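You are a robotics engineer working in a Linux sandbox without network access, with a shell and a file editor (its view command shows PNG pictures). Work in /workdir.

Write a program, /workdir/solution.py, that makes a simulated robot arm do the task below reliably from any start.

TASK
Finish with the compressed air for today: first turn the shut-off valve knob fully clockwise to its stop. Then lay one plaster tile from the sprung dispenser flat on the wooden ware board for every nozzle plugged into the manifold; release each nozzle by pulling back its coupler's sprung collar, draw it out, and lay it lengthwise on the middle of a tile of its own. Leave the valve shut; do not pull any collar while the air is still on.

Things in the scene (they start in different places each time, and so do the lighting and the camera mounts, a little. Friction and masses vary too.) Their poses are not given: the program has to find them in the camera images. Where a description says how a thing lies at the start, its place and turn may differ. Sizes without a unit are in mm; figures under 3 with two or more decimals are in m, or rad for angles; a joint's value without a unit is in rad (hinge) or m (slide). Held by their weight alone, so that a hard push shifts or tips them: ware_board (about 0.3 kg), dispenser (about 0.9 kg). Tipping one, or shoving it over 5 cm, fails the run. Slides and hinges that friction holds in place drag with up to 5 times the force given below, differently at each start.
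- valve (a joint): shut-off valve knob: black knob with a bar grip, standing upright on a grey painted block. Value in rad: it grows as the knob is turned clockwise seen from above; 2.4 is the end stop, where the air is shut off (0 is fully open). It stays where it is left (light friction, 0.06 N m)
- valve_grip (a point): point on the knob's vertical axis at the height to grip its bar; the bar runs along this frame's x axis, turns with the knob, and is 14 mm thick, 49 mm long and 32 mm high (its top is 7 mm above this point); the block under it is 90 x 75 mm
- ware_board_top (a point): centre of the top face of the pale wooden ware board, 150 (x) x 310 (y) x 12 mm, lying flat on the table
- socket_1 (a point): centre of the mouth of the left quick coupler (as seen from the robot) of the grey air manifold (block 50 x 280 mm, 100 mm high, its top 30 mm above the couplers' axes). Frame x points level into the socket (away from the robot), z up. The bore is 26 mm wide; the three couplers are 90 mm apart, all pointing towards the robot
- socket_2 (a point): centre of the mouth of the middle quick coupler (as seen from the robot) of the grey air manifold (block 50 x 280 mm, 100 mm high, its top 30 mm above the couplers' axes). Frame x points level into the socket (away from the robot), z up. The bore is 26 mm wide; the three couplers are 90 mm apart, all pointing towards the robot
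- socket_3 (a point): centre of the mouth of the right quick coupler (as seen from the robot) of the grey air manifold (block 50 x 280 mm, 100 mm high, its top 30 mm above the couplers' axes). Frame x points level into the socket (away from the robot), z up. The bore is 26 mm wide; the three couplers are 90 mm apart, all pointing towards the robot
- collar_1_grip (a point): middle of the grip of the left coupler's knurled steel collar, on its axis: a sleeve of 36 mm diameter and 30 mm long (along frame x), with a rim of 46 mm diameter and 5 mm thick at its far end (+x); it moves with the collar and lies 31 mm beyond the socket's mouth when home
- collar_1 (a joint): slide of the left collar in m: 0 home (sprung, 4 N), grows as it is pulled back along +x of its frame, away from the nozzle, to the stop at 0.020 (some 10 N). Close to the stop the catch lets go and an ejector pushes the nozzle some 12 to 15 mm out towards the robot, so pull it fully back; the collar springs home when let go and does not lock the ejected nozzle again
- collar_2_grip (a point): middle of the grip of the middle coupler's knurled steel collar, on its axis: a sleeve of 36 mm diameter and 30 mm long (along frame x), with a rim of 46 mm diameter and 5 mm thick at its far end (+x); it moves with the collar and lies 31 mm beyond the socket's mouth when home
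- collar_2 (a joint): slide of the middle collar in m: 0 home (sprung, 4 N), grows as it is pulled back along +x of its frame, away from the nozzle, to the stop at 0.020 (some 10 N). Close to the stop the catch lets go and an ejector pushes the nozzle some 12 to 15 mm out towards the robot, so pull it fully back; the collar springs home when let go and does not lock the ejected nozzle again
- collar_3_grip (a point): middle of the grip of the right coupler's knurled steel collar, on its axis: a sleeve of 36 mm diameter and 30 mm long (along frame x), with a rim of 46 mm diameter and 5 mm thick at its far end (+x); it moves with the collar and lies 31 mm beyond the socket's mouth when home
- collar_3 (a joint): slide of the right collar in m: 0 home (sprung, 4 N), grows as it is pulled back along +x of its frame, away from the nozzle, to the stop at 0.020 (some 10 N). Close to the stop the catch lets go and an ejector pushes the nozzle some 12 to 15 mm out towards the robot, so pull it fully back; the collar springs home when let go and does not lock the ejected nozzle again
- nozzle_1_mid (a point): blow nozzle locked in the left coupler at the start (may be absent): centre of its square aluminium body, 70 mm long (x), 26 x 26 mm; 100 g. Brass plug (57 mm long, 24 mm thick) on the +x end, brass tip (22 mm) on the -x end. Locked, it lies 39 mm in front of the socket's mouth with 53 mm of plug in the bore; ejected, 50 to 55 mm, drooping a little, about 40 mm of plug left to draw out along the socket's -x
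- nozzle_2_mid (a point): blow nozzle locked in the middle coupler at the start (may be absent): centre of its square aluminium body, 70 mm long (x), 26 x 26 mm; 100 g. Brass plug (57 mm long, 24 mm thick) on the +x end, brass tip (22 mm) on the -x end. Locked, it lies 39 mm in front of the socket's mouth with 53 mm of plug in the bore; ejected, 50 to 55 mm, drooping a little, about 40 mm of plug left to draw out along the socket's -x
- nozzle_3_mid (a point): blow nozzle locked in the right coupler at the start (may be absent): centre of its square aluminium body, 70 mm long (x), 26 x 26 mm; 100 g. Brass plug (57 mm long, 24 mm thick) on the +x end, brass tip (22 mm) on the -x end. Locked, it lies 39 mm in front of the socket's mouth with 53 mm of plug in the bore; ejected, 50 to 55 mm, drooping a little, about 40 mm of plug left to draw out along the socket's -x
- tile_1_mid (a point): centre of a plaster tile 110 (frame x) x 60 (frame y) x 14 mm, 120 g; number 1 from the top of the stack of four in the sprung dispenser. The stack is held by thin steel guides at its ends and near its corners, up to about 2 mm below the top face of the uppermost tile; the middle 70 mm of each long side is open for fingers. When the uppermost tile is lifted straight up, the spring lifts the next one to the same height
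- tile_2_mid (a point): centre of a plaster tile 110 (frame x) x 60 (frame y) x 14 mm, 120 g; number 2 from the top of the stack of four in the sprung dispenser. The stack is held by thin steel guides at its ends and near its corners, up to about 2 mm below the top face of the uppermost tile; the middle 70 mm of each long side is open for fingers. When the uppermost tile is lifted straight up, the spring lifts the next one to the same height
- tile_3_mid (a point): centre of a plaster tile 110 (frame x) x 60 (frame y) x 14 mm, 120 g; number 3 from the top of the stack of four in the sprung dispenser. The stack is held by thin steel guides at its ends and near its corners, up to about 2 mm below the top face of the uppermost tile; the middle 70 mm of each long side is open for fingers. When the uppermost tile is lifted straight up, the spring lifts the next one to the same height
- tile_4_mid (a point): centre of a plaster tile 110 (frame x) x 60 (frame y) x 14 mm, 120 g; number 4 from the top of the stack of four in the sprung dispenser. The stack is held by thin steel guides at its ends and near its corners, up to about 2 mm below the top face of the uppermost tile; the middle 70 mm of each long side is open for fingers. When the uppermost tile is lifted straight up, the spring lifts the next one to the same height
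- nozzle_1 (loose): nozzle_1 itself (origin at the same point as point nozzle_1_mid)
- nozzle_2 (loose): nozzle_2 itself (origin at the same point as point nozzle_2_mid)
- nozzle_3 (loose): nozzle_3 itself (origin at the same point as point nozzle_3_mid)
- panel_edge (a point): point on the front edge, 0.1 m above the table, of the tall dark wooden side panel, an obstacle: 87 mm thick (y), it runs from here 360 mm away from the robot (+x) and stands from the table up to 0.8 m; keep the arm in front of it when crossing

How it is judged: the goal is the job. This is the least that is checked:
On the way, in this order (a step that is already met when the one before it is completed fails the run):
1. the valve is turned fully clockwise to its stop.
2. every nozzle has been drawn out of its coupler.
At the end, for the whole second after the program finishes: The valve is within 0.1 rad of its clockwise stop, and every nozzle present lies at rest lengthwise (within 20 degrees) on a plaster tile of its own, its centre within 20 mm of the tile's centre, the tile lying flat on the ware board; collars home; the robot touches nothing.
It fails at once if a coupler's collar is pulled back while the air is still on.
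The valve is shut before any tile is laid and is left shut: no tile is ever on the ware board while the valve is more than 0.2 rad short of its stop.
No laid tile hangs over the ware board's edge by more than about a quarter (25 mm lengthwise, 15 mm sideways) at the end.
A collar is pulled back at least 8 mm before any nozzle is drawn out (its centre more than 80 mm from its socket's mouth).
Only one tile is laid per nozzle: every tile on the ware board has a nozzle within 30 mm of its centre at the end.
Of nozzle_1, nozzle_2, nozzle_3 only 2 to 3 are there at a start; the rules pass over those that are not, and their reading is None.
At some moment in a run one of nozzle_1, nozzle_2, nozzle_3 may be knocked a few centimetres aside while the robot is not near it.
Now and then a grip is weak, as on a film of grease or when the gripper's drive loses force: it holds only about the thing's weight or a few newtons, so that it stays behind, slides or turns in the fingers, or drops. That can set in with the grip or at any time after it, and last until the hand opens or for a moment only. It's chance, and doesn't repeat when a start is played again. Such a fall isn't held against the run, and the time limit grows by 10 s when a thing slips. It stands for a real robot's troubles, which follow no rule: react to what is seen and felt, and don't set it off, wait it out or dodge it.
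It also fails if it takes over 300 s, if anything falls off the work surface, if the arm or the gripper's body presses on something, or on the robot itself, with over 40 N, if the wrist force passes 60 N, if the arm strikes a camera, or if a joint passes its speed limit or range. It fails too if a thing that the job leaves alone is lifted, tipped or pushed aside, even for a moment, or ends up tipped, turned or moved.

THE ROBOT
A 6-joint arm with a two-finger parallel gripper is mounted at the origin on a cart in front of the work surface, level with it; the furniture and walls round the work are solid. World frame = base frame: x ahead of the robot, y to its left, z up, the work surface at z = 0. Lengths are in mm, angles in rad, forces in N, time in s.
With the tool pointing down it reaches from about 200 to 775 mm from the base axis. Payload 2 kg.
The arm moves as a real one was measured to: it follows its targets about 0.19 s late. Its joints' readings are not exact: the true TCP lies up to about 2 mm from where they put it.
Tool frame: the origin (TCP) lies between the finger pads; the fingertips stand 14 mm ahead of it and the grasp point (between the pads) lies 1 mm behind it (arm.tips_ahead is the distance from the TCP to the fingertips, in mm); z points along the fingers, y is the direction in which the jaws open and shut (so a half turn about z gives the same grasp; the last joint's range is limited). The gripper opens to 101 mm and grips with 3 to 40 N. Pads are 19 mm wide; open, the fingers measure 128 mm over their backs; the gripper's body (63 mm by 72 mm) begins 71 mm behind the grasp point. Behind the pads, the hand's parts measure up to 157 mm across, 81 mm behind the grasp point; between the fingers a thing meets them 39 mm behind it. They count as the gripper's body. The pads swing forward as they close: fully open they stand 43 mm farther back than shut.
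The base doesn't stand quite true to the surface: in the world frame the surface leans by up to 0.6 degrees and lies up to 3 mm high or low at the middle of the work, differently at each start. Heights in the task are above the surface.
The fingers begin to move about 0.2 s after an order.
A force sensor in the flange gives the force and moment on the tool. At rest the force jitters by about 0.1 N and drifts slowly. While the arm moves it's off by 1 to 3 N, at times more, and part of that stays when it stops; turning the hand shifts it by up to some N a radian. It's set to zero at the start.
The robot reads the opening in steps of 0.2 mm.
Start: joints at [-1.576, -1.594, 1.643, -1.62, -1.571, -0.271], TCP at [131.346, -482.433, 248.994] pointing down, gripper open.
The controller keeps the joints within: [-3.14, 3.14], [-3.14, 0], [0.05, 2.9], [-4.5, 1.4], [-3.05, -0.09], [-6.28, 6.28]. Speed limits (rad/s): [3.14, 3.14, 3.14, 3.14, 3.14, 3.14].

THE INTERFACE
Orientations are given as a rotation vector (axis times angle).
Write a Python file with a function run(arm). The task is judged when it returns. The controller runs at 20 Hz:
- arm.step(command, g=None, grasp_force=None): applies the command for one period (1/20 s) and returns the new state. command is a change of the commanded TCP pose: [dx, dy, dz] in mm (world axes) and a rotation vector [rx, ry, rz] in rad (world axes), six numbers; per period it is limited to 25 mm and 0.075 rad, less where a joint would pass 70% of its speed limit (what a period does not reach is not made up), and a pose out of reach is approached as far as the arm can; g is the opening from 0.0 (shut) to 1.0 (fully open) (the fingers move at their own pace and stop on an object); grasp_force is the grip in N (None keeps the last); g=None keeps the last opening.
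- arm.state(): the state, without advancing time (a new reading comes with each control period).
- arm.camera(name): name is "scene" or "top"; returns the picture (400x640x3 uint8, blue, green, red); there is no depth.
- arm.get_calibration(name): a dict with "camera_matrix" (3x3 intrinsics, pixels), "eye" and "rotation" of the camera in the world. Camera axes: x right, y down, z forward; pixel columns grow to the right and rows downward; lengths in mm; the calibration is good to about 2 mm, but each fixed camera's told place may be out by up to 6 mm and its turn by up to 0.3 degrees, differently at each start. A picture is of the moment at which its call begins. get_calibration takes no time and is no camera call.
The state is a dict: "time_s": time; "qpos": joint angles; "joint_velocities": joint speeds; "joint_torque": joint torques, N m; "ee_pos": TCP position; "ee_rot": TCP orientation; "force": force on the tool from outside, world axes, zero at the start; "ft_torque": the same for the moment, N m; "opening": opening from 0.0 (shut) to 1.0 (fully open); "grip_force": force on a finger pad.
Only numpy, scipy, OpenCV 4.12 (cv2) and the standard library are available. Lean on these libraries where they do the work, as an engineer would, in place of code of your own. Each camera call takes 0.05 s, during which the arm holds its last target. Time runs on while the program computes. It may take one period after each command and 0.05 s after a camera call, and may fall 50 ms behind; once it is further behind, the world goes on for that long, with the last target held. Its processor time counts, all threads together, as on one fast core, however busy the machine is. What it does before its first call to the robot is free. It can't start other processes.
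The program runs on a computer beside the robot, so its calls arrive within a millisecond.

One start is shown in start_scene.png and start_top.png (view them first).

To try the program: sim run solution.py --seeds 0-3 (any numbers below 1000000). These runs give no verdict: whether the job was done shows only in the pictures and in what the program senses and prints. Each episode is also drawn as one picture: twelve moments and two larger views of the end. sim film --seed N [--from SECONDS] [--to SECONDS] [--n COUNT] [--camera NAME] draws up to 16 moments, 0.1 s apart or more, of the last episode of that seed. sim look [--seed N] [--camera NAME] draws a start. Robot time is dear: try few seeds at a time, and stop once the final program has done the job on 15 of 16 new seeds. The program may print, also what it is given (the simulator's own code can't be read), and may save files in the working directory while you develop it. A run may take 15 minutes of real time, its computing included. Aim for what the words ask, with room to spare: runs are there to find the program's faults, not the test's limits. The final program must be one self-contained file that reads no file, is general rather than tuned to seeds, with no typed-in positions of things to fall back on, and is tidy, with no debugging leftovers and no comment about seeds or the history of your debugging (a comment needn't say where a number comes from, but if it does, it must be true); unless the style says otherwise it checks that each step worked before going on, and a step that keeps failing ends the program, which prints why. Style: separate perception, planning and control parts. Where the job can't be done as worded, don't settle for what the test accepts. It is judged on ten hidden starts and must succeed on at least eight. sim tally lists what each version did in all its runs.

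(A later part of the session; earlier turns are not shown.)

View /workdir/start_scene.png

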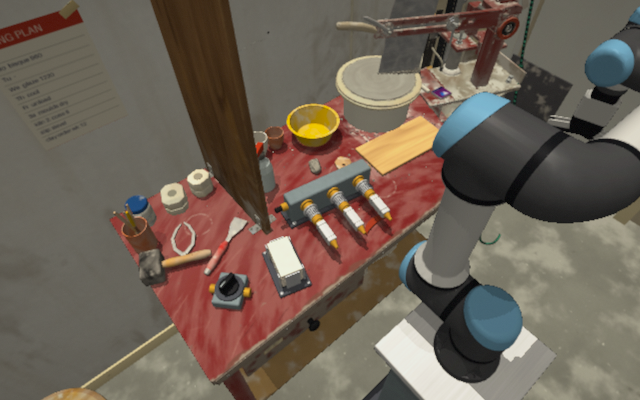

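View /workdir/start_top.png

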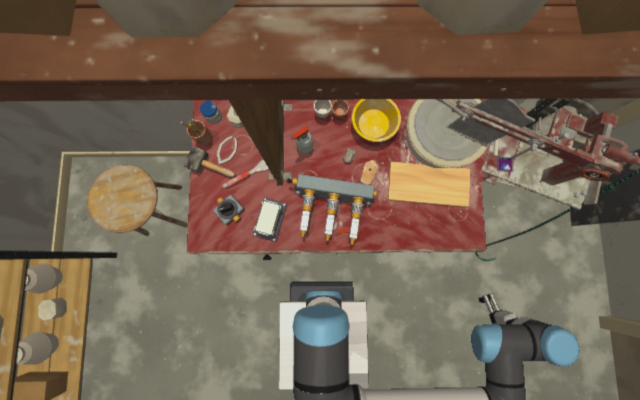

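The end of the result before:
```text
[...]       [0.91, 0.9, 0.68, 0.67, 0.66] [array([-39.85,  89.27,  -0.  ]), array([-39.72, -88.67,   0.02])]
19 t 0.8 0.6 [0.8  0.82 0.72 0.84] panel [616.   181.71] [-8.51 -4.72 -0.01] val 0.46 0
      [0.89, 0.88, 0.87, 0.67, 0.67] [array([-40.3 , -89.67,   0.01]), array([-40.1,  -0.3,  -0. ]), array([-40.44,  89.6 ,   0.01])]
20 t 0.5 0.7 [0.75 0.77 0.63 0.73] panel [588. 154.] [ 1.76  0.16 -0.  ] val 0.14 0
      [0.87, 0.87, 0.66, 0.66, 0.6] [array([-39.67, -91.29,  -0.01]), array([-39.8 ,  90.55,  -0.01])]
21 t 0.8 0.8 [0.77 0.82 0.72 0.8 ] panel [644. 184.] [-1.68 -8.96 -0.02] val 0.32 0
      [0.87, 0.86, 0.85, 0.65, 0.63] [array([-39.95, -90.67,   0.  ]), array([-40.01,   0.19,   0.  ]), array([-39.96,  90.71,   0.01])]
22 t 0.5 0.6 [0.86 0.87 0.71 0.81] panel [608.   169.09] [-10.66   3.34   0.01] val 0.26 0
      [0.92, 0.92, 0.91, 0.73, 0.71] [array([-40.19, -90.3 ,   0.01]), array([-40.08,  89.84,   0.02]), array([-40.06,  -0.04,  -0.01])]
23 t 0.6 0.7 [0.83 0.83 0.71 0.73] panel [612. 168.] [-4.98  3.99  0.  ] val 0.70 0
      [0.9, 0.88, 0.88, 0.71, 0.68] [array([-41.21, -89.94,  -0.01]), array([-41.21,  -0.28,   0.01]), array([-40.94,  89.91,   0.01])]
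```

```bash
cd /workdir/dev; python3 - <<'E'
from off import *
from lib import ortho,Cam
T=[]
for i in (0,6,15,17,20,21):
    a=fake(i); col=[]
    for n in('top','scene'):
        v=S.View(a,n); cam=Cam(a.d[n+'_cal'])
        col.append(ortho(a.d[n][0],cam,(680,180),0,120,110,.7))
        col.append(cv2.cvtColor(np.uint8(np.clip(ortho(v.maps['dark wood'].astype(np.float32),cam,(680,180),0,120,110,.7),0,1)*255),cv2.COLOR_GRAY2BGR))
    T.append(np.vstack(col))
cv2.imwrite('/tmp/a.png',np.hstack(T))
for i in (0,7,9,12):
    a=fake(i); e=S.Eyes(a); v=e.first; TT=S.nozzle_template(52)
    for p in v.search(TT,S.FULL_TURN,.3,6):
        print(i,np.r_[S.to_local(e.manifold,p[:2]),p[2]-e.manifold[2]],np.array([v.sample(q.colour,S.to_world(p,q.points),q.height).mean() for q in TT]))
E
```

View /tmp/a.png

```text
0 [-38.   -94.25  -0.  ] [1.   0.98 0.54 0.71 0.23 0.   0.  ]
0 [-37.96  -2.55  -0.  ] [1.   0.98 0.56 0.68 0.23 0.   0.  ]
0 [-37.55  88.98   0.01] [1.   0.99 0.57 0.64 0.23 0.   0.  ]
0 [100.25 106.01   1.5 ] [1.   0.77 0.78 0.   0.15 0.   0.  ]
0 [102.52  49.93   2.22] [0.98 0.64 0.58 0.   0.35 0.   0.  ]
0 [102.54 -42.39   2.22] [0.98 0.64 0.58 0.   0.35 0.   0.  ]
7 [-36.54  88.1   -0.  ] [1.   0.99 0.56 0.68 0.24 0.   0.  ]
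7 [-36.38 -94.48  -0.  ] [1.   0.99 0.54 0.7  0.24 0.   0.  ]
7 [105.18 104.76   1.6 ] [1.   0.77 0.82 0.   0.19 0.   0.  ]
7 [104.23 -55.15  -2.23] [0.97 0.65 0.71 0.   0.39 0.01 0.  ]
7 [104.14  47.95   2.2 ] [0.97 0.66 0.58 0.   0.42 0.   0.  ]
7 [106.97  23.99   2.03] [1.   0.83 0.   0.   0.58 0.   0.  ]
9 [-37.07  89.76   0.01] [1.   0.97 0.56 0.73 0.26 0.   0.  ]
9 [-36.55 -93.71  -0.01] [1.   0.98 0.48 0.74 0.24 0.   0.  ]
9 [-35.95  -2.14  -0.  ] [1.   0.99 0.49 0.68 0.24 0.   0.  ]
9 [103.18 106.22   1.54] [1.   0.87 0.7  0.   0.15 0.   0.  ]
9 [104.57  52.     2.24] [0.97 0.68 0.73 0.   0.33 0.   0.  ]
9 [105.11 -40.37   2.25] [0.97 0.65 0.67 0.   0.35 0.   0.  ]
12 [-36.78  90.49  -0.  ] [1.   0.99 0.44 0.74 0.25 0.   0.  ]
12 [-36.59  -0.82   0.01] [1.   0.99 0.47 0.69 0.26 0.   0.  ]
12 [-36.7  -92.86  -0.  ] [1.   0.99 0.41 0.71 0.26 0.   0.  ]
12 [104.34 107.77   1.57] [1.   0.88 0.73 0.   0.16 0.   0.  ]
12 [105.27  53.71   2.26] [0.97 0.73 0.7  0.   0.32 0.   0.  ]
12 [105.17 -40.67   2.21] [0.98 0.76 0.59 0.   0.35 0.   0.  ]
```

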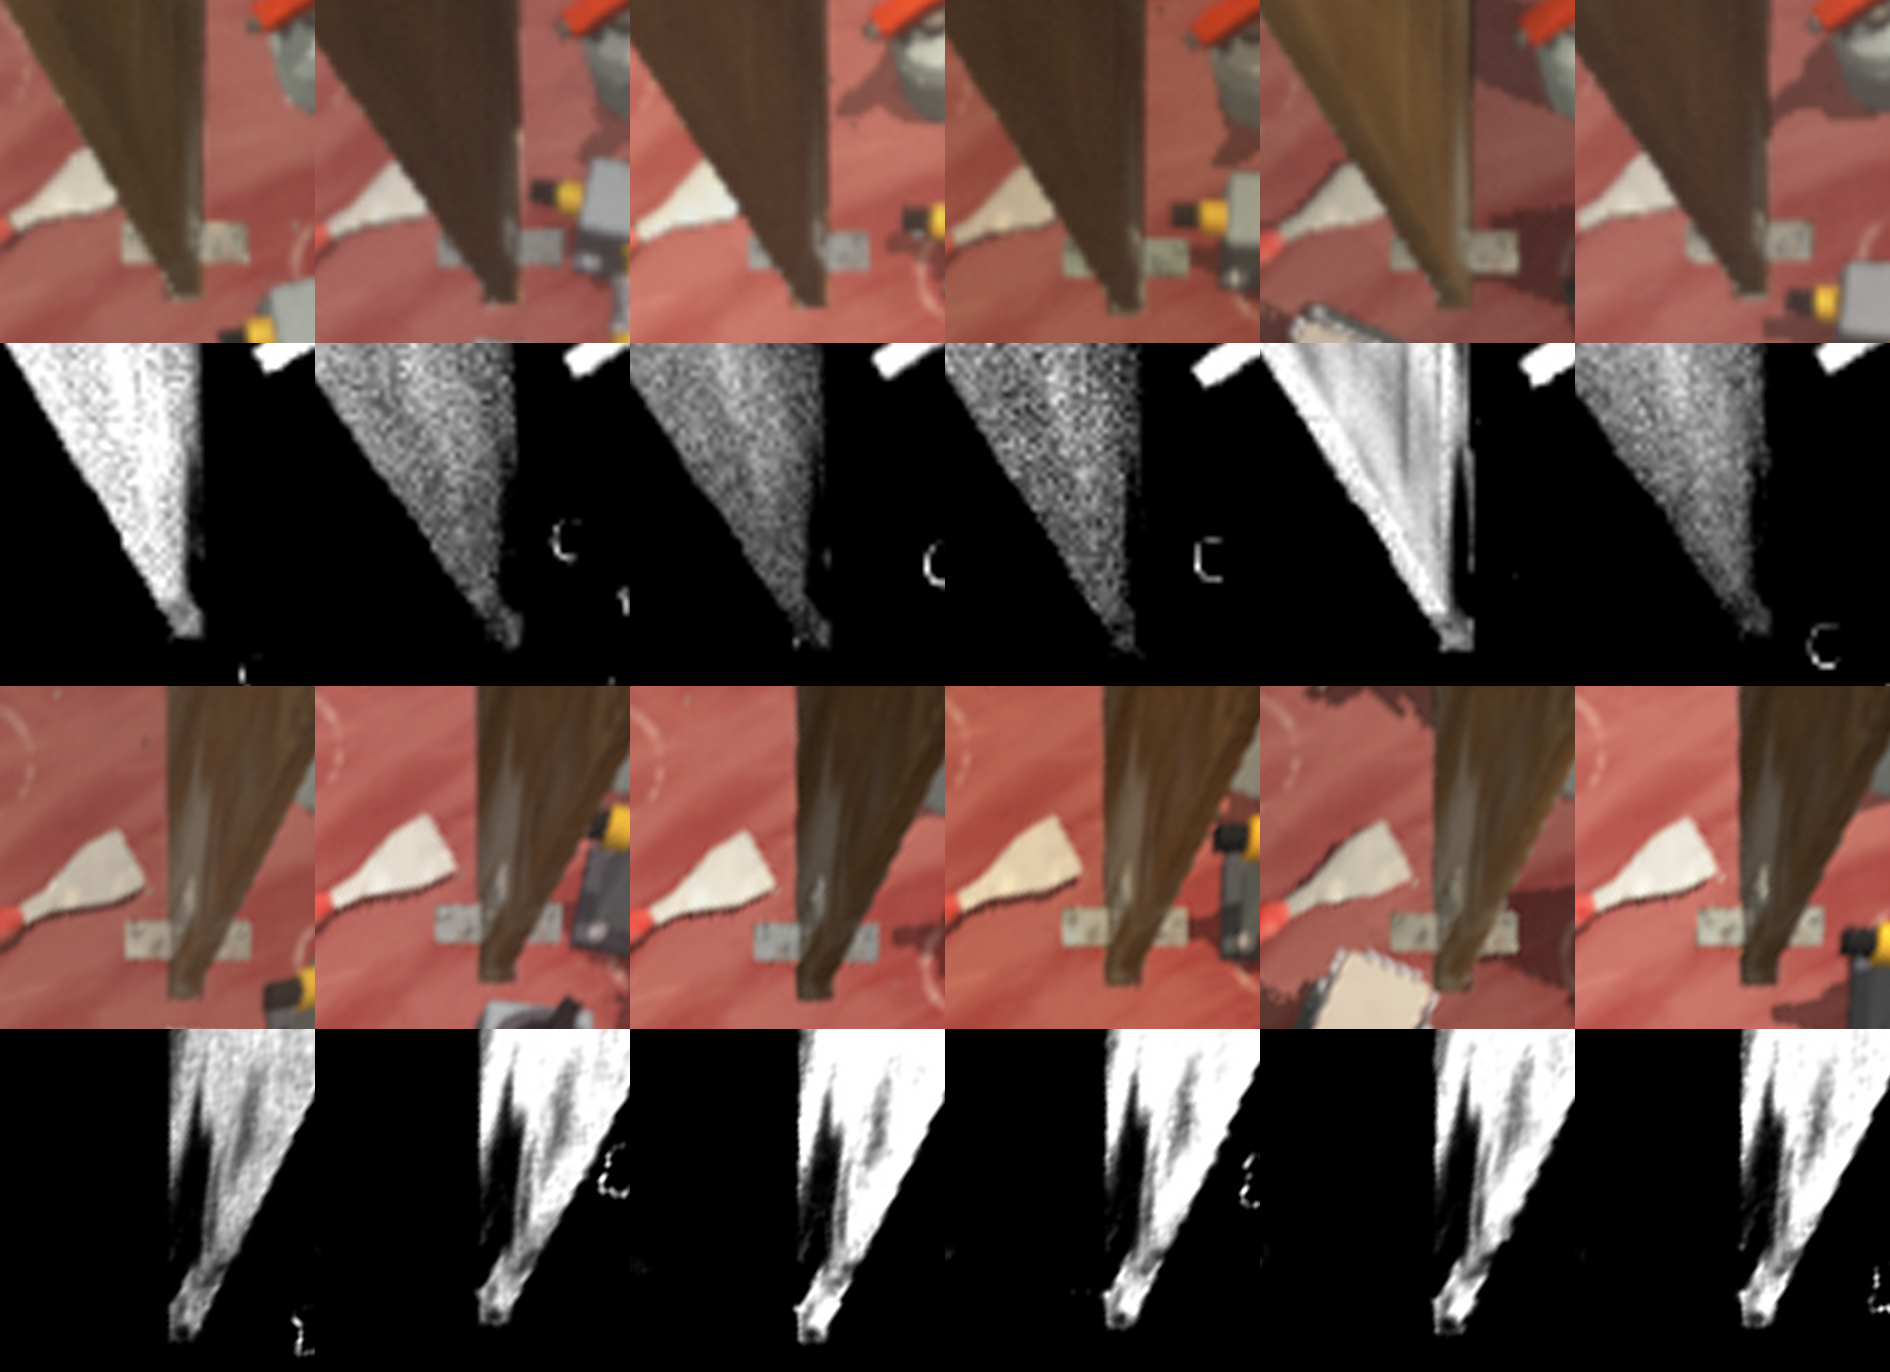

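```bash
cd /workdir; python3 - <<'E'
s=open('solution.py').read()
a=s.index('    return [Patch("pale", 0.3, top, rect(-33'); b=s.index('def tile_template')
s=s[:a]+'''    return [Patch("pale", 0.15, top, rect(-33, 33, -12, 12)),
            Patch("white", 0.25, top, mirrored(rect(27, 35, -10, 10), 0)),
            Patch("brass", 0.2, top - 8, rect(36, 46, -11, 11)),
            Patch("brass", 0.4, top - 10, rect(-48, -36, -7, 7)),
            Patch("brass", 0.2, top - 8, rect(46, 90, -12, 12)),
            Patch("brass", -0.2, top - 8, mirrored(rect(46, 90, 16, 22), 1)),
            Patch("brass", -0.3, top - 10, mirrored(rect(-52, -36, 9, 15), 1))]


'''+s[b:]
s=s.replace('''    def refine(self''','''    def complete(self, template, pose):
        """Whether no part of the template is missing altogether."""
        return all(self.score([p], pose) > 0.12 * p.weight for p in template if p.weight > 0)

    def refine(self''')
s=s.replace('''            if score >= least and all(apart(pose, other) > 22 for other in found):''','''            if (score >= least and self.complete(template, pose)
                    and all(apart(pose, other) > 22 for other in found)):''')
s=s.replace('''        self.panel = self._panel(view)
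        self.valve_from_side = View(arm, "scene").search(VALVE, self.valve[2:], 0.55,
                                                         area=around(self.valve, 32))
''','''        side = View(arm, "scene")
        self.panel = self._panel(side)
        self.valve_from_side = side.search(VALVE, self.valve[2:], 0.55, area=around(self.valve, 32))
''')
s=s.replace('ndimage.label(ndimage.binary_opening(view.sample("dark wood", grid, 0) > 0.4))','ndimage.label(ndimage.gaussian_filter(view.sample("dark wood", grid, 0), 1) > 0.25)')
s=s.replace('FULL_TURN, 0.75,','FULL_TURN, 0.62,')
s+='''

# ======================================================================================
# Planning
# ======================================================================================
class Box(namedtuple("Box", "pose x0 x1 half_width top")):
    """An upright block, for judging room."""

    def distance(self, points):
        x, y = to_local(self.pose, points).T
        return np.hypot(np.maximum(0, np.maximum(self.x0 - x, x - self.x1)),
                        np.maximum(0, np.abs(y) - self.half_width))

    def footprint(self):
        return to_world(self.pose, rect(self.x0, self.x1, -self.half_width, self.half_width, 4))


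def tile_box(tile):
    return Box(tile.pose, -TILE_L / 2, TILE_L / 2, TILE_W / 2, tile.top)


def nozzle_box(nozzle):
    return Box(nozzle.pose, NOZZLE_TIP, NOZZLE_PLUG, NOZZLE_W / 2, nozzle.top)


def room(points, boxes):
    return min((box.distance(points).min() for box in boxes), default=np.inf)


def highest(points, boxes, margin=2.0):
    return max((box.top for box in boxes if box.distance(points).min() < margin), default=0.0)


Kind = namedtuple("Kind", "name box width height depth force offsets")
TILE = Kind("tile", tile_box, TILE_W, TILE_H, 10.0, 15.0, (0, -12, 12, -25, 25, -40, 40))
NOZZLE = Kind("nozzle", nozzle_box, NOZZLE_W, NOZZLE_W, 19.0, 25.0, (NOZZLE_GRIP, 24, 5, -5, -15, -24))
Grasp = namedtuple("Grasp", "offset gap depth")         # along the thing; jaws' gap; below its top
Step = namedtuple("Step", "action thing target")


class Planner:
    def __init__(self, eyes, scene):
        self.camera, self.manifold, self.panel = eyes.camera, eyes.manifold, eyes.panel
        self.couplers = [Box(shifted(self.manifold, 0, y), 0, BLOCK_X, 23, SOCKET_Z + 23)
                         for y in SOCKETS_Y]
        self.dispenser = Box(eyes.dispenser, -62, 62, 37, STACK_TOP)
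        self.fixtures = self.couplers + [
            Box(self.manifold, BLOCK_X, BLOCK_X + 50, 140, BLOCK_TOP),
            Box(eyes.valve, -45, 45, 55, 35), Box(eyes.valve, -25, 25, 25, KNOB_TOP),
            Box(self.panel, 0, 360, 15, 800)]
        self.count = len(self.plugged(scene))
        if self.count == 0:
            raise Failure("no nozzle is to be seen in the manifold")
        self.slots = self._choose_slots(scene.board)

    # ---- where things are ------------------------------------------------------------
    def socket_of(self, nozzle):
        """(socket, the nozzle's x in the manifold's frame) if its plug seems to be in one."""
        pose = self.camera.at_height(nozzle, SOCKET_Z + NOZZLE_W / 2 - DROOP).pose
        x, y = to_local(self.manifold, pose[:2])
        socket = int(np.argmin(np.abs(np.subtract(SOCKETS_Y, y))))
        aligned = abs(y - SOCKETS_Y[socket]) < 7 and abs(wrap(pose[2] - self.manifold[2])) < 0.12
        return (socket, x) if aligned and -NOZZLE_PLUG < x < LOCKED_X + 6 else None

    def plugged(self, scene):
        """The nozzles in sockets, the right-hand one first."""
        return sorted((n for n in scene.nozzles if self.socket_of(n)), key=self.socket_of, reverse=True)

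    def obstacles(self, scene, but=None):
        """Everything known on the bench, except the thing `but`."""
        boxes = self.fixtures + [self.dispenser,
                                 Box(scene.board, -BOARD_L / 2, BOARD_L / 2, BOARD_W / 2, BOARD_H)]
        boxes += [tile_box(tile) for tile in scene.tiles if tile is not but]
        for nozzle in scene.nozzles:
            if nozzle is not but:
                if self.socket_of(nozzle):
                    nozzle = self.camera.at_height(nozzle, SOCKET_Z + NOZZLE_W / 2)
                boxes.append(nozzle_box(nozzle))
        return boxes

    @staticmethod
    def lies_well(nozzle, tile):
        return apart(nozzle.pose, tile.pose) < 11 and abs(wrap(nozzle.pose[2] - tile.pose[2], np.pi)) < 0.17

    @staticmethod
    def seated(tile, scene):
        """Whether the tile lies on the board, and not on another tile."""
        footprint = tile_box(tile).footprint()
        on_board = np.all(np.abs(to_local(scene.board, footprint)) < (BOARD_L / 2 + 4, BOARD_W / 2 + 2))
        return on_board and room(footprint, [tile_box(t) for t in scene.tiles if t is not tile]) > 0

    # ---- places on the board ---------------------------------------------------------
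    @staticmethod
    def _slot_footprint(pose):
        """What a tile, the fingers beside it and the nozzle on it take up."""
        beside = TILE_W / 2 + FINGER_T + 6
        return to_world(pose, np.vstack([rect(-TILE_L / 2, TILE_L / 2, -TILE_W / 2, TILE_W / 2, 5),
                                         rect(-PAD_W / 2, PAD_W / 2, -beside, beside, 5),
                                         rect(TILE_L / 2, NOZZLE_PLUG, -12, 12, 5)]))

    def _choose_slots(self, board):
        """A row of places in the board's frame, well spaced and clear of the couplers."""
        limit = (BOARD_W - TILE_W) / 2 - 8
        clear = {(x, y): min(20, room(self._slot_footprint(shifted(board, x, y)), self.fixtures))
                 for x in (-6, -13) for y in range(-116, 117, 2)}
        rows = [[(x, first + pitch * i) for i in range(self.count)]
                for x in (-6, -13) for first in range(-116, 117, 2) for pitch in range(84, 111, 2)
                if first + pitch * (self.count - 1) <= limit]

        def merit(row):
            ys = [y for _, y in row]
            return (min(clear[slot] for slot in row) + 0.02 * row[0][0]
                    + 0.3 * min(np.diff(ys), default=0) - 0.2 * max(np.abs(ys)))
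        return max(rows, key=merit)

    def free_slot(self, scene, but=None):
        things = [box for box in self.obstacles(scene, but)
                  if box.top > BOARD_H and not any(box is fixture for fixture in self.fixtures)]
        for x, y in self.slots:
            pose = shifted(scene.board, x, y)
            if room(self._slot_footprint(pose), things) > 2:
                return pose
        return None

    def in_slot(self, tile, scene):
        return (abs(wrap(tile.pose[2] - scene.board[2], np.pi)) < 0.15
                and any(apart(tile.pose, shifted(scene.board, *slot)) < 12 for slot in self.slots))

    def bed_for(self, nozzle, scene):
        """The pose for the nozzle on the nearest tile that is free for it."""
        others = [nozzle_box(n) for n in scene.nozzles if n is not nozzle] + self.fixtures
        beds = []
        for tile in scene.tiles:
            if self.seated(tile, scene):
                yaw = scene.board[2] + wrap(tile.pose[2] - scene.board[2], np.pi)
                for pose in (np.r_[tile.pose[:2], yaw], np.r_[tile.pose[:2], yaw + np.pi]):
                    if room(Box(pose, NOZZLE_TIP, NOZZLE_PLUG, 18, 0).footprint(), others) > 0:
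                        beds.append(pose)
                        break
        if self.socket_of(nozzle):
            return min(beds, key=lambda pose: pose[1], default=None)
        return min(beds, key=lambda pose: apart(pose, nozzle.pose), default=None)

    # ---- grasps and routes -----------------------------------------------------------
    @staticmethod
    def grasp(kind, thing, obstacles):
        """The deepest grasp from above that leaves the hand room, or None."""
        options = []
        for rank, offset in enumerate(kind.offsets):
            for spare in (16, 10):
                gap, pose = kind.width + spare, shifted(thing.pose, offset)
                fingers = mirrored(rect(-PAD_W / 2, PAD_W / 2, kind.width / 2 + 3, gap / 2 + FINGER_T), 1)
                hand = rect(-32, 32, -gap / 2 - 30, gap / 2 + 30, 6)
                floor = max(highest(to_world(pose, fingers), obstacles),
                            highest(to_world(pose, hand), obstacles) - 55)
                depth = min(kind.depth, thing.top - floor - 2.5)
                options.append((depth - 0.7 * rank + 0.1 * spare, Grasp(offset, gap, depth)))
        grasp = max(options)[1]
        return grasp if grasp.depth >= 5 else None

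    def way_out(self, nozzle):
        """How far the nozzle must go away from the manifold before it can be lifted."""
        footprint = nozzle_box(nozzle).footprint()
        if nozzle.top > SOCKET_Z + 2 * NOZZLE_W or room(footprint, self.couplers) > 8:
            return 0.0
        return max(0.0, to_local(self.manifold, footprint)[:, 0].max() + 13)

    def route(self, start, end):
        """Waypoints from start to end that stay in front of the panel."""
        limit = self.panel[0] - 110
        points = []
        for y in sorted(self.panel[1] + np.array([-70, 70]), reverse=bool(start[1] > end[1])):
            if (start[1] - y) * (end[1] - y) < 0:
                x = start[0] + (end[0] - start[0]) * (y - start[1]) / (end[1] - start[1])
                points.append((min(x, limit), y))
        return points + [tuple(end[:2])]

    # ---- what to do next -------------------------------------------------------------
    def next_step(self, scene):
        """The next step, or None when the job is done."""
        if len(scene.nozzles) < self.count:
            raise Mishap("a nozzle is not to be seen")
        plugged = self.plugged(scene)
        seated = [tile for tile in scene.tiles if self.seated(tile, scene)]
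        astray = [n for n in scene.nozzles
                  if not self.socket_of(n) and not any(self.lies_well(n, tile) for tile in seated)]
        for nozzle in astray:
            bed = self.bed_for(nozzle, scene)
            if bed is not None:
                return Step("move nozzle", nozzle, bed)

        loose = [nozzle_box(n) for n in scene.nozzles if not self.socket_of(n)]
        bare = [tile for tile in scene.tiles if room(to_world(tile.pose, rect(-40, 40, -15, 15, 5)), loose) > 0]
        for tile in sorted(bare, key=lambda t: self.seated(t, scene)):
            if not (self.seated(tile, scene) and self.in_slot(tile, scene)):
                slot = self.free_slot(scene, but=tile)
                below = [box for box in self.obstacles(scene, but=tile) if box.top != tile.top]
                if slot is not None and self.grasp(TILE, tile._replace(top=TILE_H + BOARD_H), below):
                    return Step("move tile", tile, slot)

        slot = self.free_slot(scene)
        if len(seated) < self.count and slot is not None:
            if scene.stack is None:
                raise Mishap("no tile is to be seen in the dispenser")
            return Step("fetch tile", scene.stack, slot)

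        for nozzle in plugged:
            bed = self.bed_for(nozzle, scene)
            if bed is not None:
                return Step("unplug nozzle", nozzle, bed)

        if plugged or astray:
            raise Mishap("there is no free tile for a nozzle and no room to lay one")
        board = Box(scene.board, -BOARD_L / 2, BOARD_L / 2, BOARD_W / 2, BOARD_H)
        for tile in bare:
            if room(tile_box(tile).footprint(), [board]) == 0 and scene.stack is not None:
                return Step("return tile", tile, scene.stack.pose)
        return None


# ======================================================================================
# Control
# ======================================================================================
PERIOD = 0.05
FULL_GAP = 101.0
STIFFNESS = 20.0        # N/mm, roughly, of the arm pressing on something rigid
CREEP = 8.0             # mm/s, slow enough to stop on a rigid contact


class LinearEstimate:
    """Coefficients with a zero-mean prior, improved by one scalar measurement at a time."""

    def __init__(self, spreads):
        self.value, self.covariance = np.zeros(len(spreads)), np.diag(np.square(spreads))

    def update(self, row, measured, spread):
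        gain = self.covariance @ row / (row @ self.covariance @ row + spread ** 2)
        self.value = self.value + gain * (measured - row @ self.value)
        self.covariance = self.covariance - np.outer(gain, row @ self.covariance)


class Registration:
    """The camera's error in plan (shift, scale, turn) and the bench's height and lean."""

    def __init__(self, centre):
        self.centre = centre[:2]
        self.plan = LinearEstimate([4.0, 4.0, 0.003, 0.003])
        self.level = LinearEstimate([2.5, 0.006, 0.006])

    def _rows(self, xy):
        dx, dy = xy[:2] - self.centre
        return np.array([[1, 0, dx, -dy], [0, 1, dy, dx]]), np.array([1, dx, dy])

    def xy(self, seen):
        return seen[:2] + self._rows(seen)[0] @ self.plan.value

    def z(self, seen, height):
        return height + self._rows(seen)[1] @ self.level.value

    def z_spread(self, seen):
        row = self._rows(seen)[1]
        return np.sqrt(row @ self.level.covariance @ row)

    def found_at(self, seen, xy, direction, spread=1.0):
        """What was seen at `seen` lies at `xy`, as far as `direction` is concerned."""
        self.plan.update(direction @ self._rows(seen)[0], direction @ (xy[:2] - seen[:2]), spread)

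    def felt_at(self, seen, height, z):
        self.level.update(self._rows(seen)[1], z - height, 0.8)


class Robot:
    """The arm with its tool pointing down. Its target is (x, y, z of the TCP, yaw)."""

    def __init__(self, arm):
        self.arm, self.state = arm, arm.state()
        axes = Rotation.from_rotvec(self.state["ee_rot"]).as_matrix()
        self.target = np.r_[self.state["ee_pos"], np.arctan2(axes[1, 0], axes[0, 0])]
        self.zero_force, self.zero_twist = np.zeros(3), 0.0
        self.held = None        # width of the thing that should be between the fingers

    # ---- senses ----------------------------------------------------------------------
    @property
    def position(self):
        return np.array(self.state["ee_pos"])

    @property
    def gap(self):
        return self.state["opening"] * FULL_GAP

    @property
    def force(self):
        return self.state["force"] - self.zero_force

    @property
    def twist(self):
        return self.state["ft_torque"][2] - self.zero_twist

    @property
    def across(self):
        """The direction in which the jaws move."""
        return unit(self.target[3] + np.pi / 2)

    def tips_below(self, gap):
        """How far the fingertips are below the TCP; they swing back on an arc as they open."""
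        link, offset = 56.0, 4.0
        return (self.arm.tips_ahead - np.sqrt(link ** 2 - offset ** 2)
                + np.sqrt(link ** 2 - (gap / 2 + offset) ** 2))

    def tare(self):
        self.settle()
        readings = [self.step() for _ in range(3)]
        self.zero_force = np.mean([s["force"] for s in readings], axis=0)
        self.zero_twist = np.mean([s["ft_torque"][2] for s in readings])

    # ---- motion ----------------------------------------------------------------------
    def step(self, change=(0, 0, 0, 0), gap=None, grip=None):
        opening = None if gap is None else gap / FULL_GAP
        self.state = self.arm.step([*change[:3], 0, 0, change[3]], opening, grip)
        self.target = self.target + change
        if self.held is not None and self.gap < self.held - 4:
            self.held = None
            raise Mishap("the load slipped out of the fingers")
        return self.state

    def wait(self, seconds):
        for _ in range(round(seconds / PERIOD)):
            self.step()

    def settle(self):
        """Wait for the arm to catch up with its target."""
        self.wait(0.1)
        for _ in range(20):
            before = self.position
            self.step()
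            if (np.linalg.norm(self.position - before) < 0.08
                    and np.abs(self.state["joint_velocities"]).max() < 0.015):
                return

    def halt(self):
        """Take back what the lagging arm has not yet done."""
        self.step(np.r_[self.position - self.target[:3], 0])

    def glide(self, *waypoints, speed=320.0, limit=15.0):
        """Move smoothly through waypoints; a force above `limit` stops the move."""
        path = np.vstack([self.target, *waypoints])
        legs = np.diff(path, axis=0)
        times = np.r_[0, np.cumsum(np.maximum(np.linalg.norm(legs[:, :3], axis=1) / speed,
                                              np.abs(legs[:, 3]) / 1.0) + 1e-6)]
        ramp = int(np.clip(speed / 40, 3, 8))
        ticks = np.arange(-ramp, np.ceil(times[-1] / PERIOD) + ramp + 1) * PERIOD
        samples = np.column_stack([np.interp(ticks, times, column) for column in path.T])
        samples = ndimage.uniform_filter1d(samples, ramp, axis=0, mode="nearest")
        start = self.state["force"]
        for change in np.diff(samples, axis=0):
            if np.abs(change).max() > 1e-9:
                self.step(change)
                if np.linalg.norm(self.state["force"] - start) > limit:
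                    self.halt()
                    raise Mishap("the hand met something on its way")

    def shift(self, dx=0.0, dy=0.0, dz=0.0, **options):
        self.glide(self.target + (dx, dy, dz, 0), **options)

    def to_z(self, z, **options):
        self.shift(dz=z - self.target[2], **options)

    def nearest_yaw(self, yaw):
        """Of the two hand yaws that give the same grasp, the one quicker to reach."""
        yaw = self.target[3] + wrap(yaw - self.target[3], np.pi)
        return yaw - np.pi * np.sign(yaw) if abs(yaw) > 4.2 else yaw

    def creep_down(self, z, threshold=2.0):
        """Sink slowly to z. Return the z at which something was met first, or None."""
        self.tare()
        empty = self.held is None
        while self.target[2] > z + 1e-6:
            self.step((0, 0, -min(CREEP * PERIOD, self.target[2] - z), 0))
            if self.force[2] > threshold or (empty and self.state["grip_force"] > 0.05):
                met = self.position[2]
                self.step((0, 0, met + 0.4 - self.target[2], 0))
                return met
        return None

    # ---- fingers ---------------------------------------------------------------------
    def fingers(self, gap, grip=None):
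        """Send the fingers to a gap and wait until they stand still."""
        self.step(gap=gap, grip=grip)
        gaps = [self.gap]
        while len(gaps) < 60 and abs(self.gap - gap) > 0.5 and (len(gaps) < 9 or np.ptp(gaps[-3:]) > 0.3):
            self.step()
            gaps.append(self.gap)

    def pinch(self, width, grip):
        """Close lightly, move across until the thing is midway between the fingers, then grip."""
        self.tare()
        self.fingers(0, 3.0)
        for _ in range(5):
            side = self.force[:2] @ self.across
            if abs(side) < 1.5:
                break
            offset = np.sign(side) * np.clip(self.gap - width, 0, 24) / 2 + side / STIFFNESS
            self.shift(*(offset * self.across), speed=20, limit=25)
            self.wait(0.3)
        self.step(grip=grip)
        self.wait(0.4)
        if abs(self.gap - width) > 3:
            raise Mishap(f"the fingers closed to {self.gap:.0f} mm instead of {width:.0f} mm")

    def release(self, gap):
        self.held = None
        self.fingers(gap)

    def give(self, direction=None):
        """A small move that eases the force on the hand, except along `direction`."""
        force = self.force
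        if direction is not None:
            force = force - (force @ direction) * direction
        force = np.sign(force) * np.maximum(np.abs(force) - 1.0, 0)
        return np.clip(force * 0.12 / STIFFNESS, -0.5, 0.5)


class Job:
    PARK = (225.0, 330.0, 170.0)        # x, |y|, z at which the arm leaves the top camera's view
    TRIES = 4

    def __init__(self, arm):
        self.robot = Robot(arm)
        self.eyes = Eyes(arm)
        self.scene = self.eyes.look()
        self.planner = Planner(self.eyes, self.scene)
        self.world = Registration(self.eyes.manifold)
        for other in self.eyes.valve_from_side:
            for direction in np.eye(2):
                self.world.found_at(self.eyes.valve, other, direction, spread=4.5)
        self.stack_z = None             # robot's z of the uppermost tile's top, once felt
        self.manifold_felt = False

    # ---- building blocks -------------------------------------------------------------
    def travel(self, xy, yaw, z, gap=None):
        """Rise to z if need be, and go to xy on that level."""
        robot = self.robot
        if gap is not None:
            robot.step(gap=gap, grip=10.0)
        if robot.target[2] < z - 1:
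            robot.to_z(z, speed=150)
        start = robot.target
        points = np.array(self.planner.route(start, xy))
        lengths = np.cumsum(np.linalg.norm(np.diff(np.vstack([start[:2], points]), axis=0), axis=1)) + 1e-6
        shares = lengths / lengths[-1]
        robot.glide(*(np.r_[p, start[2:] + s * (np.array([z, yaw]) - start[2:])]
                      for p, s in zip(points, shares)))

    def hover(self, pose, gap):
        """Bring the empty hand over a pose, with its jaws across it."""
        robot = self.robot
        self.travel(self.world.xy(pose), robot.nearest_yaw(pose[2]),
                    self.world.z(pose, CARRY) + robot.tips_below(0), gap)
        robot.fingers(gap)

    def look(self):
        robot = self.robot
        x, y, z = self.PARK
        robot.to_z(max(robot.target[2], CARRY + robot.tips_below(0)), speed=150)
        self.travel((x, y if robot.target[1] > 0 else -y), robot.target[3], robot.target[2])
        robot.settle()
        self.scene = self.eyes.look()

    def feel_top(self, pose, at_most, at_least):
        """Touch a thing's top with the shut fingers; return the robot's z there."""
        robot = self.robot
        self.hover(pose, 0)
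        margin = 3 + 2.5 * self.world.z_spread(pose)
        robot.to_z(self.world.z(pose, at_most + margin) + robot.tips_below(0), speed=100)
        met = robot.creep_down(self.world.z(pose, at_least - margin) + robot.tips_below(0))
        robot.shift(dz=6, speed=80, limit=45)
        if met is None:
            raise Mishap("nothing was felt where a thing was seen")
        return met - robot.tips_below(0)

    def take(self, kind, pose, grasp, top_z, careful=False):
        """From above the thing: put the fingers round it and grip."""
        robot = self.robot
        z = top_z - grasp.depth + robot.tips_below(kind.width)
        robot.fingers(grasp.gap)
        robot.glide(np.r_[self.world.xy(shifted(pose, grasp.offset)), robot.target[2:]], speed=100)
        if careful:
            robot.to_z(max(z, top_z + 4 + robot.tips_below(grasp.gap)), speed=100)
            met = robot.creep_down(z)
            if met is not None:
                if met - z > grasp.depth - 5:
                    raise Mishap(f"there is no room for the fingers beside the {kind.name}")
                robot.shift(dz=1 + robot.tips_below(kind.width) - robot.tips_below(grasp.gap), limit=45)
        else:
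            robot.to_z(z, speed=100)
        robot.pinch(kind.width, kind.force)
        robot.held = kind.width
        return kind.height - (top_z - robot.target[2] + robot.tips_below(kind.width))

    def put(self, kind, pose, grasp, tips_over_base, target, height):
        """Carry the held thing from `pose` to `target` and set it down on a face at `height`."""
        robot = self.robot
        hang = tips_over_base + robot.tips_below(kind.width)
        yaw = robot.target[3] + wrap(target[2] - pose[2], np.pi if kind is TILE else 2 * np.pi)
        flipped = np.cos(yaw - robot.target[3] + pose[2] - target[2]) < 0
        xy = self.world.xy(shifted(target, -grasp.offset if flipped else grasp.offset))
        self.travel(xy, yaw, self.world.z(target, CARRY) + hang)
        rest = self.world.z(target, height) + hang
        margin = 3 + 2.5 * self.world.z_spread(target)
        try:
            robot.to_z(rest + margin, speed=90, limit=6)
        except Mishap:
            if robot.held is None:
                raise
            robot.step(grip=5.0)        # it has turned in the fingers: let it turn back
        met = robot.creep_down(rest - margin - 3)
        robot.release(kind.width + 12)
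        if met is None:
            raise Mishap(f"the {kind.name} did not touch down")
        if abs(met - rest) < margin:
            self.world.felt_at(target, height, met - hang)

    def slide(self, direction, distance, speed, limit):
        """Move a gripped thing along its guide, yielding sideways. False if it resists."""
        robot = self.robot
        direction = np.r_[direction, 0]
        for _ in range(round(distance / (speed * PERIOD))):
            robot.step(np.r_[direction * speed * PERIOD + robot.give(direction), 0])
            if -robot.force @ direction > limit:
                robot.step(np.r_[(robot.position - robot.target[:3]) @ direction * direction, 0])
                return False
        return True

    # ---- the valve -------------------------------------------------------------------
    def turn_valve(self):
        """Turn the knob clockwise until its stop is felt."""
        robot, valve = self.robot, self.eyes.valve
        value = self.scene.valve_value
        if value is None:
            raise Mishap("the valve's pointer is not to be seen")
        bar = valve - (0, 0, value)
        if robot.nearest_yaw(bar[2]) - (VALVE_STOP - value) < -4.2:
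            self.travel(robot.target[:2], robot.target[3] + np.pi, robot.target[2])
        self.hover(bar, 48)
        robot.to_z(self.world.z(valve, KNOB_TOP - 18) + robot.tips_below(BAR_W), speed=80)
        robot.pinch(BAR_W, 40.0)
        self.world.found_at(valve, robot.position, robot.across)
        start, stop = robot.target[3], robot.target[3] - (VALVE_STOP - value)
        drag, stopped = [0.0], False
        while not stopped and robot.target[3] > stop - 0.3 and robot.gap < BAR_W + 4:
            near = robot.target[3] < stop + 0.15
            rate = 0.12 if near else min(0.5, 0.15 + start - robot.target[3])
            rate *= np.clip(1.5 - np.linalg.norm(robot.force) / 12, 0, 1)
            robot.step(np.r_[2 * robot.give(), -rate * PERIOD])
            if not near:
                drag.append(robot.twist)
            stopped = robot.twist > (min(0.55, np.median(drag) + 0.25) if near else 0.7)
        robot.wait(0.2)
        robot.release(40)
        if stopped:
            robot.pinch(BAR_W, 10.0)
            self.world.found_at(valve, robot.position, robot.across)
            robot.release(40)
        return stopped

    def shut_valve(self):
        for _ in range(self.TRIES):
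            try:
                stopped = self.turn_valve()
            except Mishap as mishap:
                print(f"valve: {mishap}")
                stopped = False
                self.let_go()
            self.look()
            value = self.scene.valve_value
            if stopped and value is not None and value > VALVE_STOP - 0.2:
                return
        raise Failure("the valve could not be shut")

    # ---- tiles and nozzles -----------------------------------------------------------
    def fetch_tile(self, tile, target):
        robot = self.robot
        grasp = Grasp(0, TILE_W + 16, TILE.depth)
        if self.stack_z is None:
            self.stack_z = self.feel_top(tile.pose, STACK_TOP + TILE_H, STACK_TOP)
            if abs(self.stack_z - self.world.z(tile.pose, STACK_TOP)) < 2 + 2.5 * self.world.z_spread(tile.pose):
                self.world.felt_at(tile.pose, STACK_TOP, self.stack_z)
        else:
            self.hover(tile.pose, grasp.gap)
        top_z, self.stack_z = self.stack_z, None        # to be felt again if anything goes wrong
        over = self.take(TILE, tile.pose, grasp, top_z)
        self.world.found_at(tile.pose, robot.position, robot.across, spread=1.5)
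        robot.shift(dz=20, speed=30, limit=8)
        self.put(TILE, tile.pose, grasp, over, target, BOARD_H)
        if abs(top_z - self.world.z(tile.pose, STACK_TOP)) < 3:
            self.stack_z = top_z

    def pull_collar(self, socket):
        robot = self.robot
        collar = shifted(self.eyes.manifold, COLLAR_X, SOCKETS_Y[socket])
        axis = unit(collar[2])
        self.hover(collar, COLLAR_D + 16)
        robot.to_z(self.world.z(collar, SOCKET_Z - 9) + robot.tips_below(COLLAR_D), speed=100)
        robot.pinch(COLLAR_D, 30.0)
        self.world.found_at(collar, robot.position, robot.across)
        home = robot.target
        stopped = (self.slide(axis, COLLAR_TRAVEL - 3, 20, 25)
                   and not self.slide(axis, 16, 4, 20))
        robot.wait(0.4)
        pulled = (robot.position - home[:3])[:2] @ axis
        robot.shift(*(-min(pulled, COLLAR_TRAVEL) * axis), speed=40, limit=45)
        robot.release(NOZZLE_W + 22)
        if not stopped:
            raise Mishap("the collar was not felt to reach its stop")

    def lift_nozzle(self, nozzle):
        """With the nozzle gripped: draw it clear of the couplers and lift it a little."""
        robot = self.robot
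        distance = self.planner.way_out(nozzle)
        if distance > 0 and not self.slide(-unit(self.eyes.manifold[2]), distance, 20, 20):
            raise Mishap("the nozzle does not come out")
        robot.shift(dz=12, speed=20, limit=6)

    def unplug_nozzle(self, nozzle, target):
        robot, manifold = self.robot, self.eyes.manifold
        socket, x = self.planner.socket_of(nozzle)
        if x < EJECTED_X - 8:
            return self.move_nozzle(nozzle, target)
        if not self.manifold_felt:
            block = shifted(manifold, BLOCK_X + 14, SOCKETS_Y[socket] / 2)
            self.world.felt_at(block, BLOCK_TOP, self.feel_top(block, BLOCK_TOP, BLOCK_TOP))
            self.manifold_felt = True
        top = SOCKET_Z + NOZZLE_W / 2 - DROOP
        grasp = Grasp(NOZZLE_GRIP, NOZZLE_W + 22, NOZZLE.depth)
        if x > LOCKED_X - 8:
            self.pull_collar(socket)
            x = EJECTED_X
        else:
            self.hover(shifted(manifold, x + grasp.offset, SOCKETS_Y[socket]), grasp.gap)
        pose = shifted(manifold, x, SOCKETS_Y[socket])
        over = self.take(NOZZLE, pose, grasp, self.world.z(pose, top))
        self.lift_nozzle(Thing(pose, top))
        self.put(NOZZLE, pose, grasp, over, target, BOARD_H + TILE_H)

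    def take_loose(self, kind, thing):
        """Pick up a thing that has fallen or been knocked, feeling first how high it lies."""
        obstacles = self.planner.obstacles(self.scene, but=thing)
        under = highest(kind.box(thing).footprint(), [box for box in obstacles if box.top < CARRY])
        top_z = self.feel_top(thing.pose, min(under + kind.height + 6, CARRY), kind.height)
        thing = self.eyes.camera.at_height(thing, top_z - self.world.z(thing.pose, 0))
        grasp = self.planner.grasp(kind, thing, obstacles) or Grasp(kind.offsets[0], kind.width + 12, kind.depth)
        return thing, grasp, self.take(kind, thing.pose, grasp, top_z, careful=True)

    def move_nozzle(self, nozzle, target):
        nozzle, grasp, over = self.take_loose(NOZZLE, nozzle)
        self.lift_nozzle(nozzle)
        self.put(NOZZLE, nozzle.pose, grasp, over, target, BOARD_H + TILE_H)

    def move_tile(self, tile, target, height=BOARD_H):
        tile, grasp, over = self.take_loose(TILE, tile)
        self.robot.shift(dz=15, speed=20, limit=6)
        self.put(TILE, tile.pose, grasp, over, target, height)

    def return_tile(self, tile, target):
        self.move_tile(tile, target, STACK_TOP)

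    # ---- the whole job ---------------------------------------------------------------
    def let_go(self):
        """After a mishap: set down whatever is held, and free the fingers."""
        robot = self.robot
        if robot.held is not None:
            try:
                robot.creep_down(robot.tips_below(robot.held))
            except Mishap:
                pass
        robot.release(min(robot.gap + 14, FULL_GAP))

    def run(self):
        self.shut_valve()
        actions = {"fetch tile": self.fetch_tile, "move tile": self.move_tile,
                   "return tile": self.return_tile, "unplug nozzle": self.unplug_nozzle,
                   "move nozzle": self.move_nozzle}
        tries = Counter()
        while True:
            action = "look"
            try:
                step = self.planner.next_step(self.scene)
                if step is None:
                    return
                action = step.action
                print(f"{self.robot.state['time_s']:5.1f} s  {action}")
                actions[action](step.thing, step.target)
            except Mishap as mishap:
                print(f"{self.robot.state['time_s']:5.1f} s  {action}: {mishap}")
                self.let_go()
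            tries[action] += 1
            if tries[action] > self.planner.count + self.TRIES:
                raise Failure(f"'{action}' keeps failing")
            self.look()


def run(arm):
    try:
        job = Job(arm)
        job.run()
    except (Failure, Mishap) as reason:
        print(f"Stopped: {reason}")
    else:
        print(f"Done: the valve is shut and {job.planner.count} nozzles lie on their tiles.")
'''
open('solution.py','w').write(s)
E
cat > dev/off2.py <<'E'
from off import *
for i in range(24):
    a=fake(i); e=S.Eyes(a); sc=e.look(); v=e.first; t=time.process_time(); P=S.Planner(e,sc); t=time.process_time()-t
    N=v.search(S.nozzle_template(52),S.FULL_TURN,.3,5)
    print(i,'%.1f'%t,e.panel[:2],[(round(float(v.score(S.nozzle_template(52),p)),2)) for p in N],P.count,P.slots,np.array([S.room(P._slot_footprint(S.shifted(sc.board,*s)),P.fixtures) for s in P.slots]),np.array([S.room(P._slot_footprint(S.shifted(sc.board,*s)),[S.nozzle_box(n) for n in sc.nozzles]) for s in P.slots]),P.next_step(sc).action)
E
cd dev; python3 off2.py
```

```text
0 0.1 [592. 158.] [0.83, 0.82, 0.81] 3 [(-6, -110), (-6, 0), (-6, 110)] [304.36 198.16  99.32] [290.81 181.13  72.01] fetch tile
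1 0.1 [592.   165.26] [0.82, 0.79] 2 [(-6, -56), (-6, 54)] [192.53  96.22] [278.27 169.13] fetch tile
2 0.1 [584.   171.14] [0.86, 0.82] 2 [(-6, -56), (-6, 54)] [204.98 104.4 ] [197.92  88.3 ] fetch tile
3 0.1 [260.   202.56] [0.84, 0.8] 2 [(-6, -56), (-6, 54)] [190.04  80.2 ] [226.13 116.68] fetch tile
4 0.1 [592.   160.86] [0.87, 0.86] 2 [(-6, -56), (-6, 54)] [141.05  65.72] [173.03  72.37] fetch tile
5 0.1 [260.   201.18] [0.88, 0.88, 0.86] 3 [(-6, -110), (-6, 0), (-6, 110)] [263.48 154.18  48.19] [333.72 227.1  126.4 ] fetch tile
6 0.1 [600.   162.59] [0.73, 0.72, 0.72] 3 [(-6, -110), (-6, 0), (-6, 110)] [255.61 155.18  56.06] [280.43 170.89  61.34] fetch tile
7 0.1 [260.   200.27] [0.84, 0.83] 2 [(-13, -108), (-13, 2)] [104.53  21.31] [116.38   9.71] fetch tile
8 0.1 [260.   202.56] [0.83, 0.82] 2 [(-6, -56), (-6, 54)] [216.09 110.15] [241.68 131.87] fetch tile
9 0.1 [588.   166.74] [0.84, 0.83, 0.81] 3 [(-13, -104), (-13, -20), (-13, 64)] [176.01  99.21  21.26] [166.08  82.55   0.  ] fetch tile
10 0.2 [596.   162.67] [0.82, 0.8] 2 [(-6, -56), (-6, 54)] [223.52 121.9 ] [305.58 195.84] fetch tile
11 0.1 [584.  161.6] [0.85, 0.81, 0.8] 3 [(-6, -110), (-6, 0), (-6, 110)] [266.08 162.96  62.18] [292.45 182.57  72.68] fetch tile
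12 0.1 [592.   158.59] [0.82, 0.81, 0.81] 3 [(-6, -110), (-6, 0), (-6, 110)] [268.92 161.14  57.81] [305.84 196.22  87.51] fetch tile
13 0.1 [260.   187.66] [0.78, 0.77] 2 [(-6, -56), (-6, 54)] [167.93  72.33] [176.61  68.06] fetch tile
14 0.1 [596.   166.67] [0.86, 0.85] 2 [(-6, -56), (-6, 54)] [289.77 186.65] [297.17 187.19] fetch tile
15 0.1 [584. 162.] [0.8, 0.79] 2 [(-6, -56), (-6, 54)] [217.03 117.86] [244.06 134.32] fetch tile
16 0.1 [260.   203.26] [0.86, 0.84] 2 [(-6, -56), (-6, 54)] [240.16 135.72] [290.84 180.9 ] fetch tile
17 0.1 [596.   165.78] [0.81, 0.78] 2 [(-6, -56), (-6, 54)] [178.87  78.33] [174.23  64.4 ] fetch tile
18 0.1 [260.   202.12] [0.86, 0.82] 2 [(-6, -56), (-6, 54)] [251.78 142.62] [312.77 202.88] fetch tile
19 0.1 [584.   164.75] [0.82, 0.8, 0.8] 3 [(-6, -110), (-6, 0), (-6, 110)] [279.64 171.05  62.46] [321.43 211.43 101.44] fetch tile
20 0.1 [592.   155.69] [0.78, 0.78] 2 [(-6, -56), (-6, 54)] [208.41 103.31] [231.1  121.24] fetch tile
21 0.1 [260.   143.52] [0.78, 0.76, 0.75] 3 [(-6, -110), (-6, 0), (-6, 110)] [276.87 166.87  56.88] [311.84 201.98  92.45] fetch tile
22 0.1 [584.   164.86] [0.88, 0.87, 0.86] 3 [(-6, -110), (-6, 0), (-6, 110)] [327.82 223.06 123.09] [364.77 257.78 151.84] fetch tile
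23 0.1 [592. 158.] [0.84, 0.84, 0.83] 3 [(-13, -116), (-13, -32), (-13, 52)] [158.57  84.22  13.04] [156.61  73.17   0.  ] fetch tile
```

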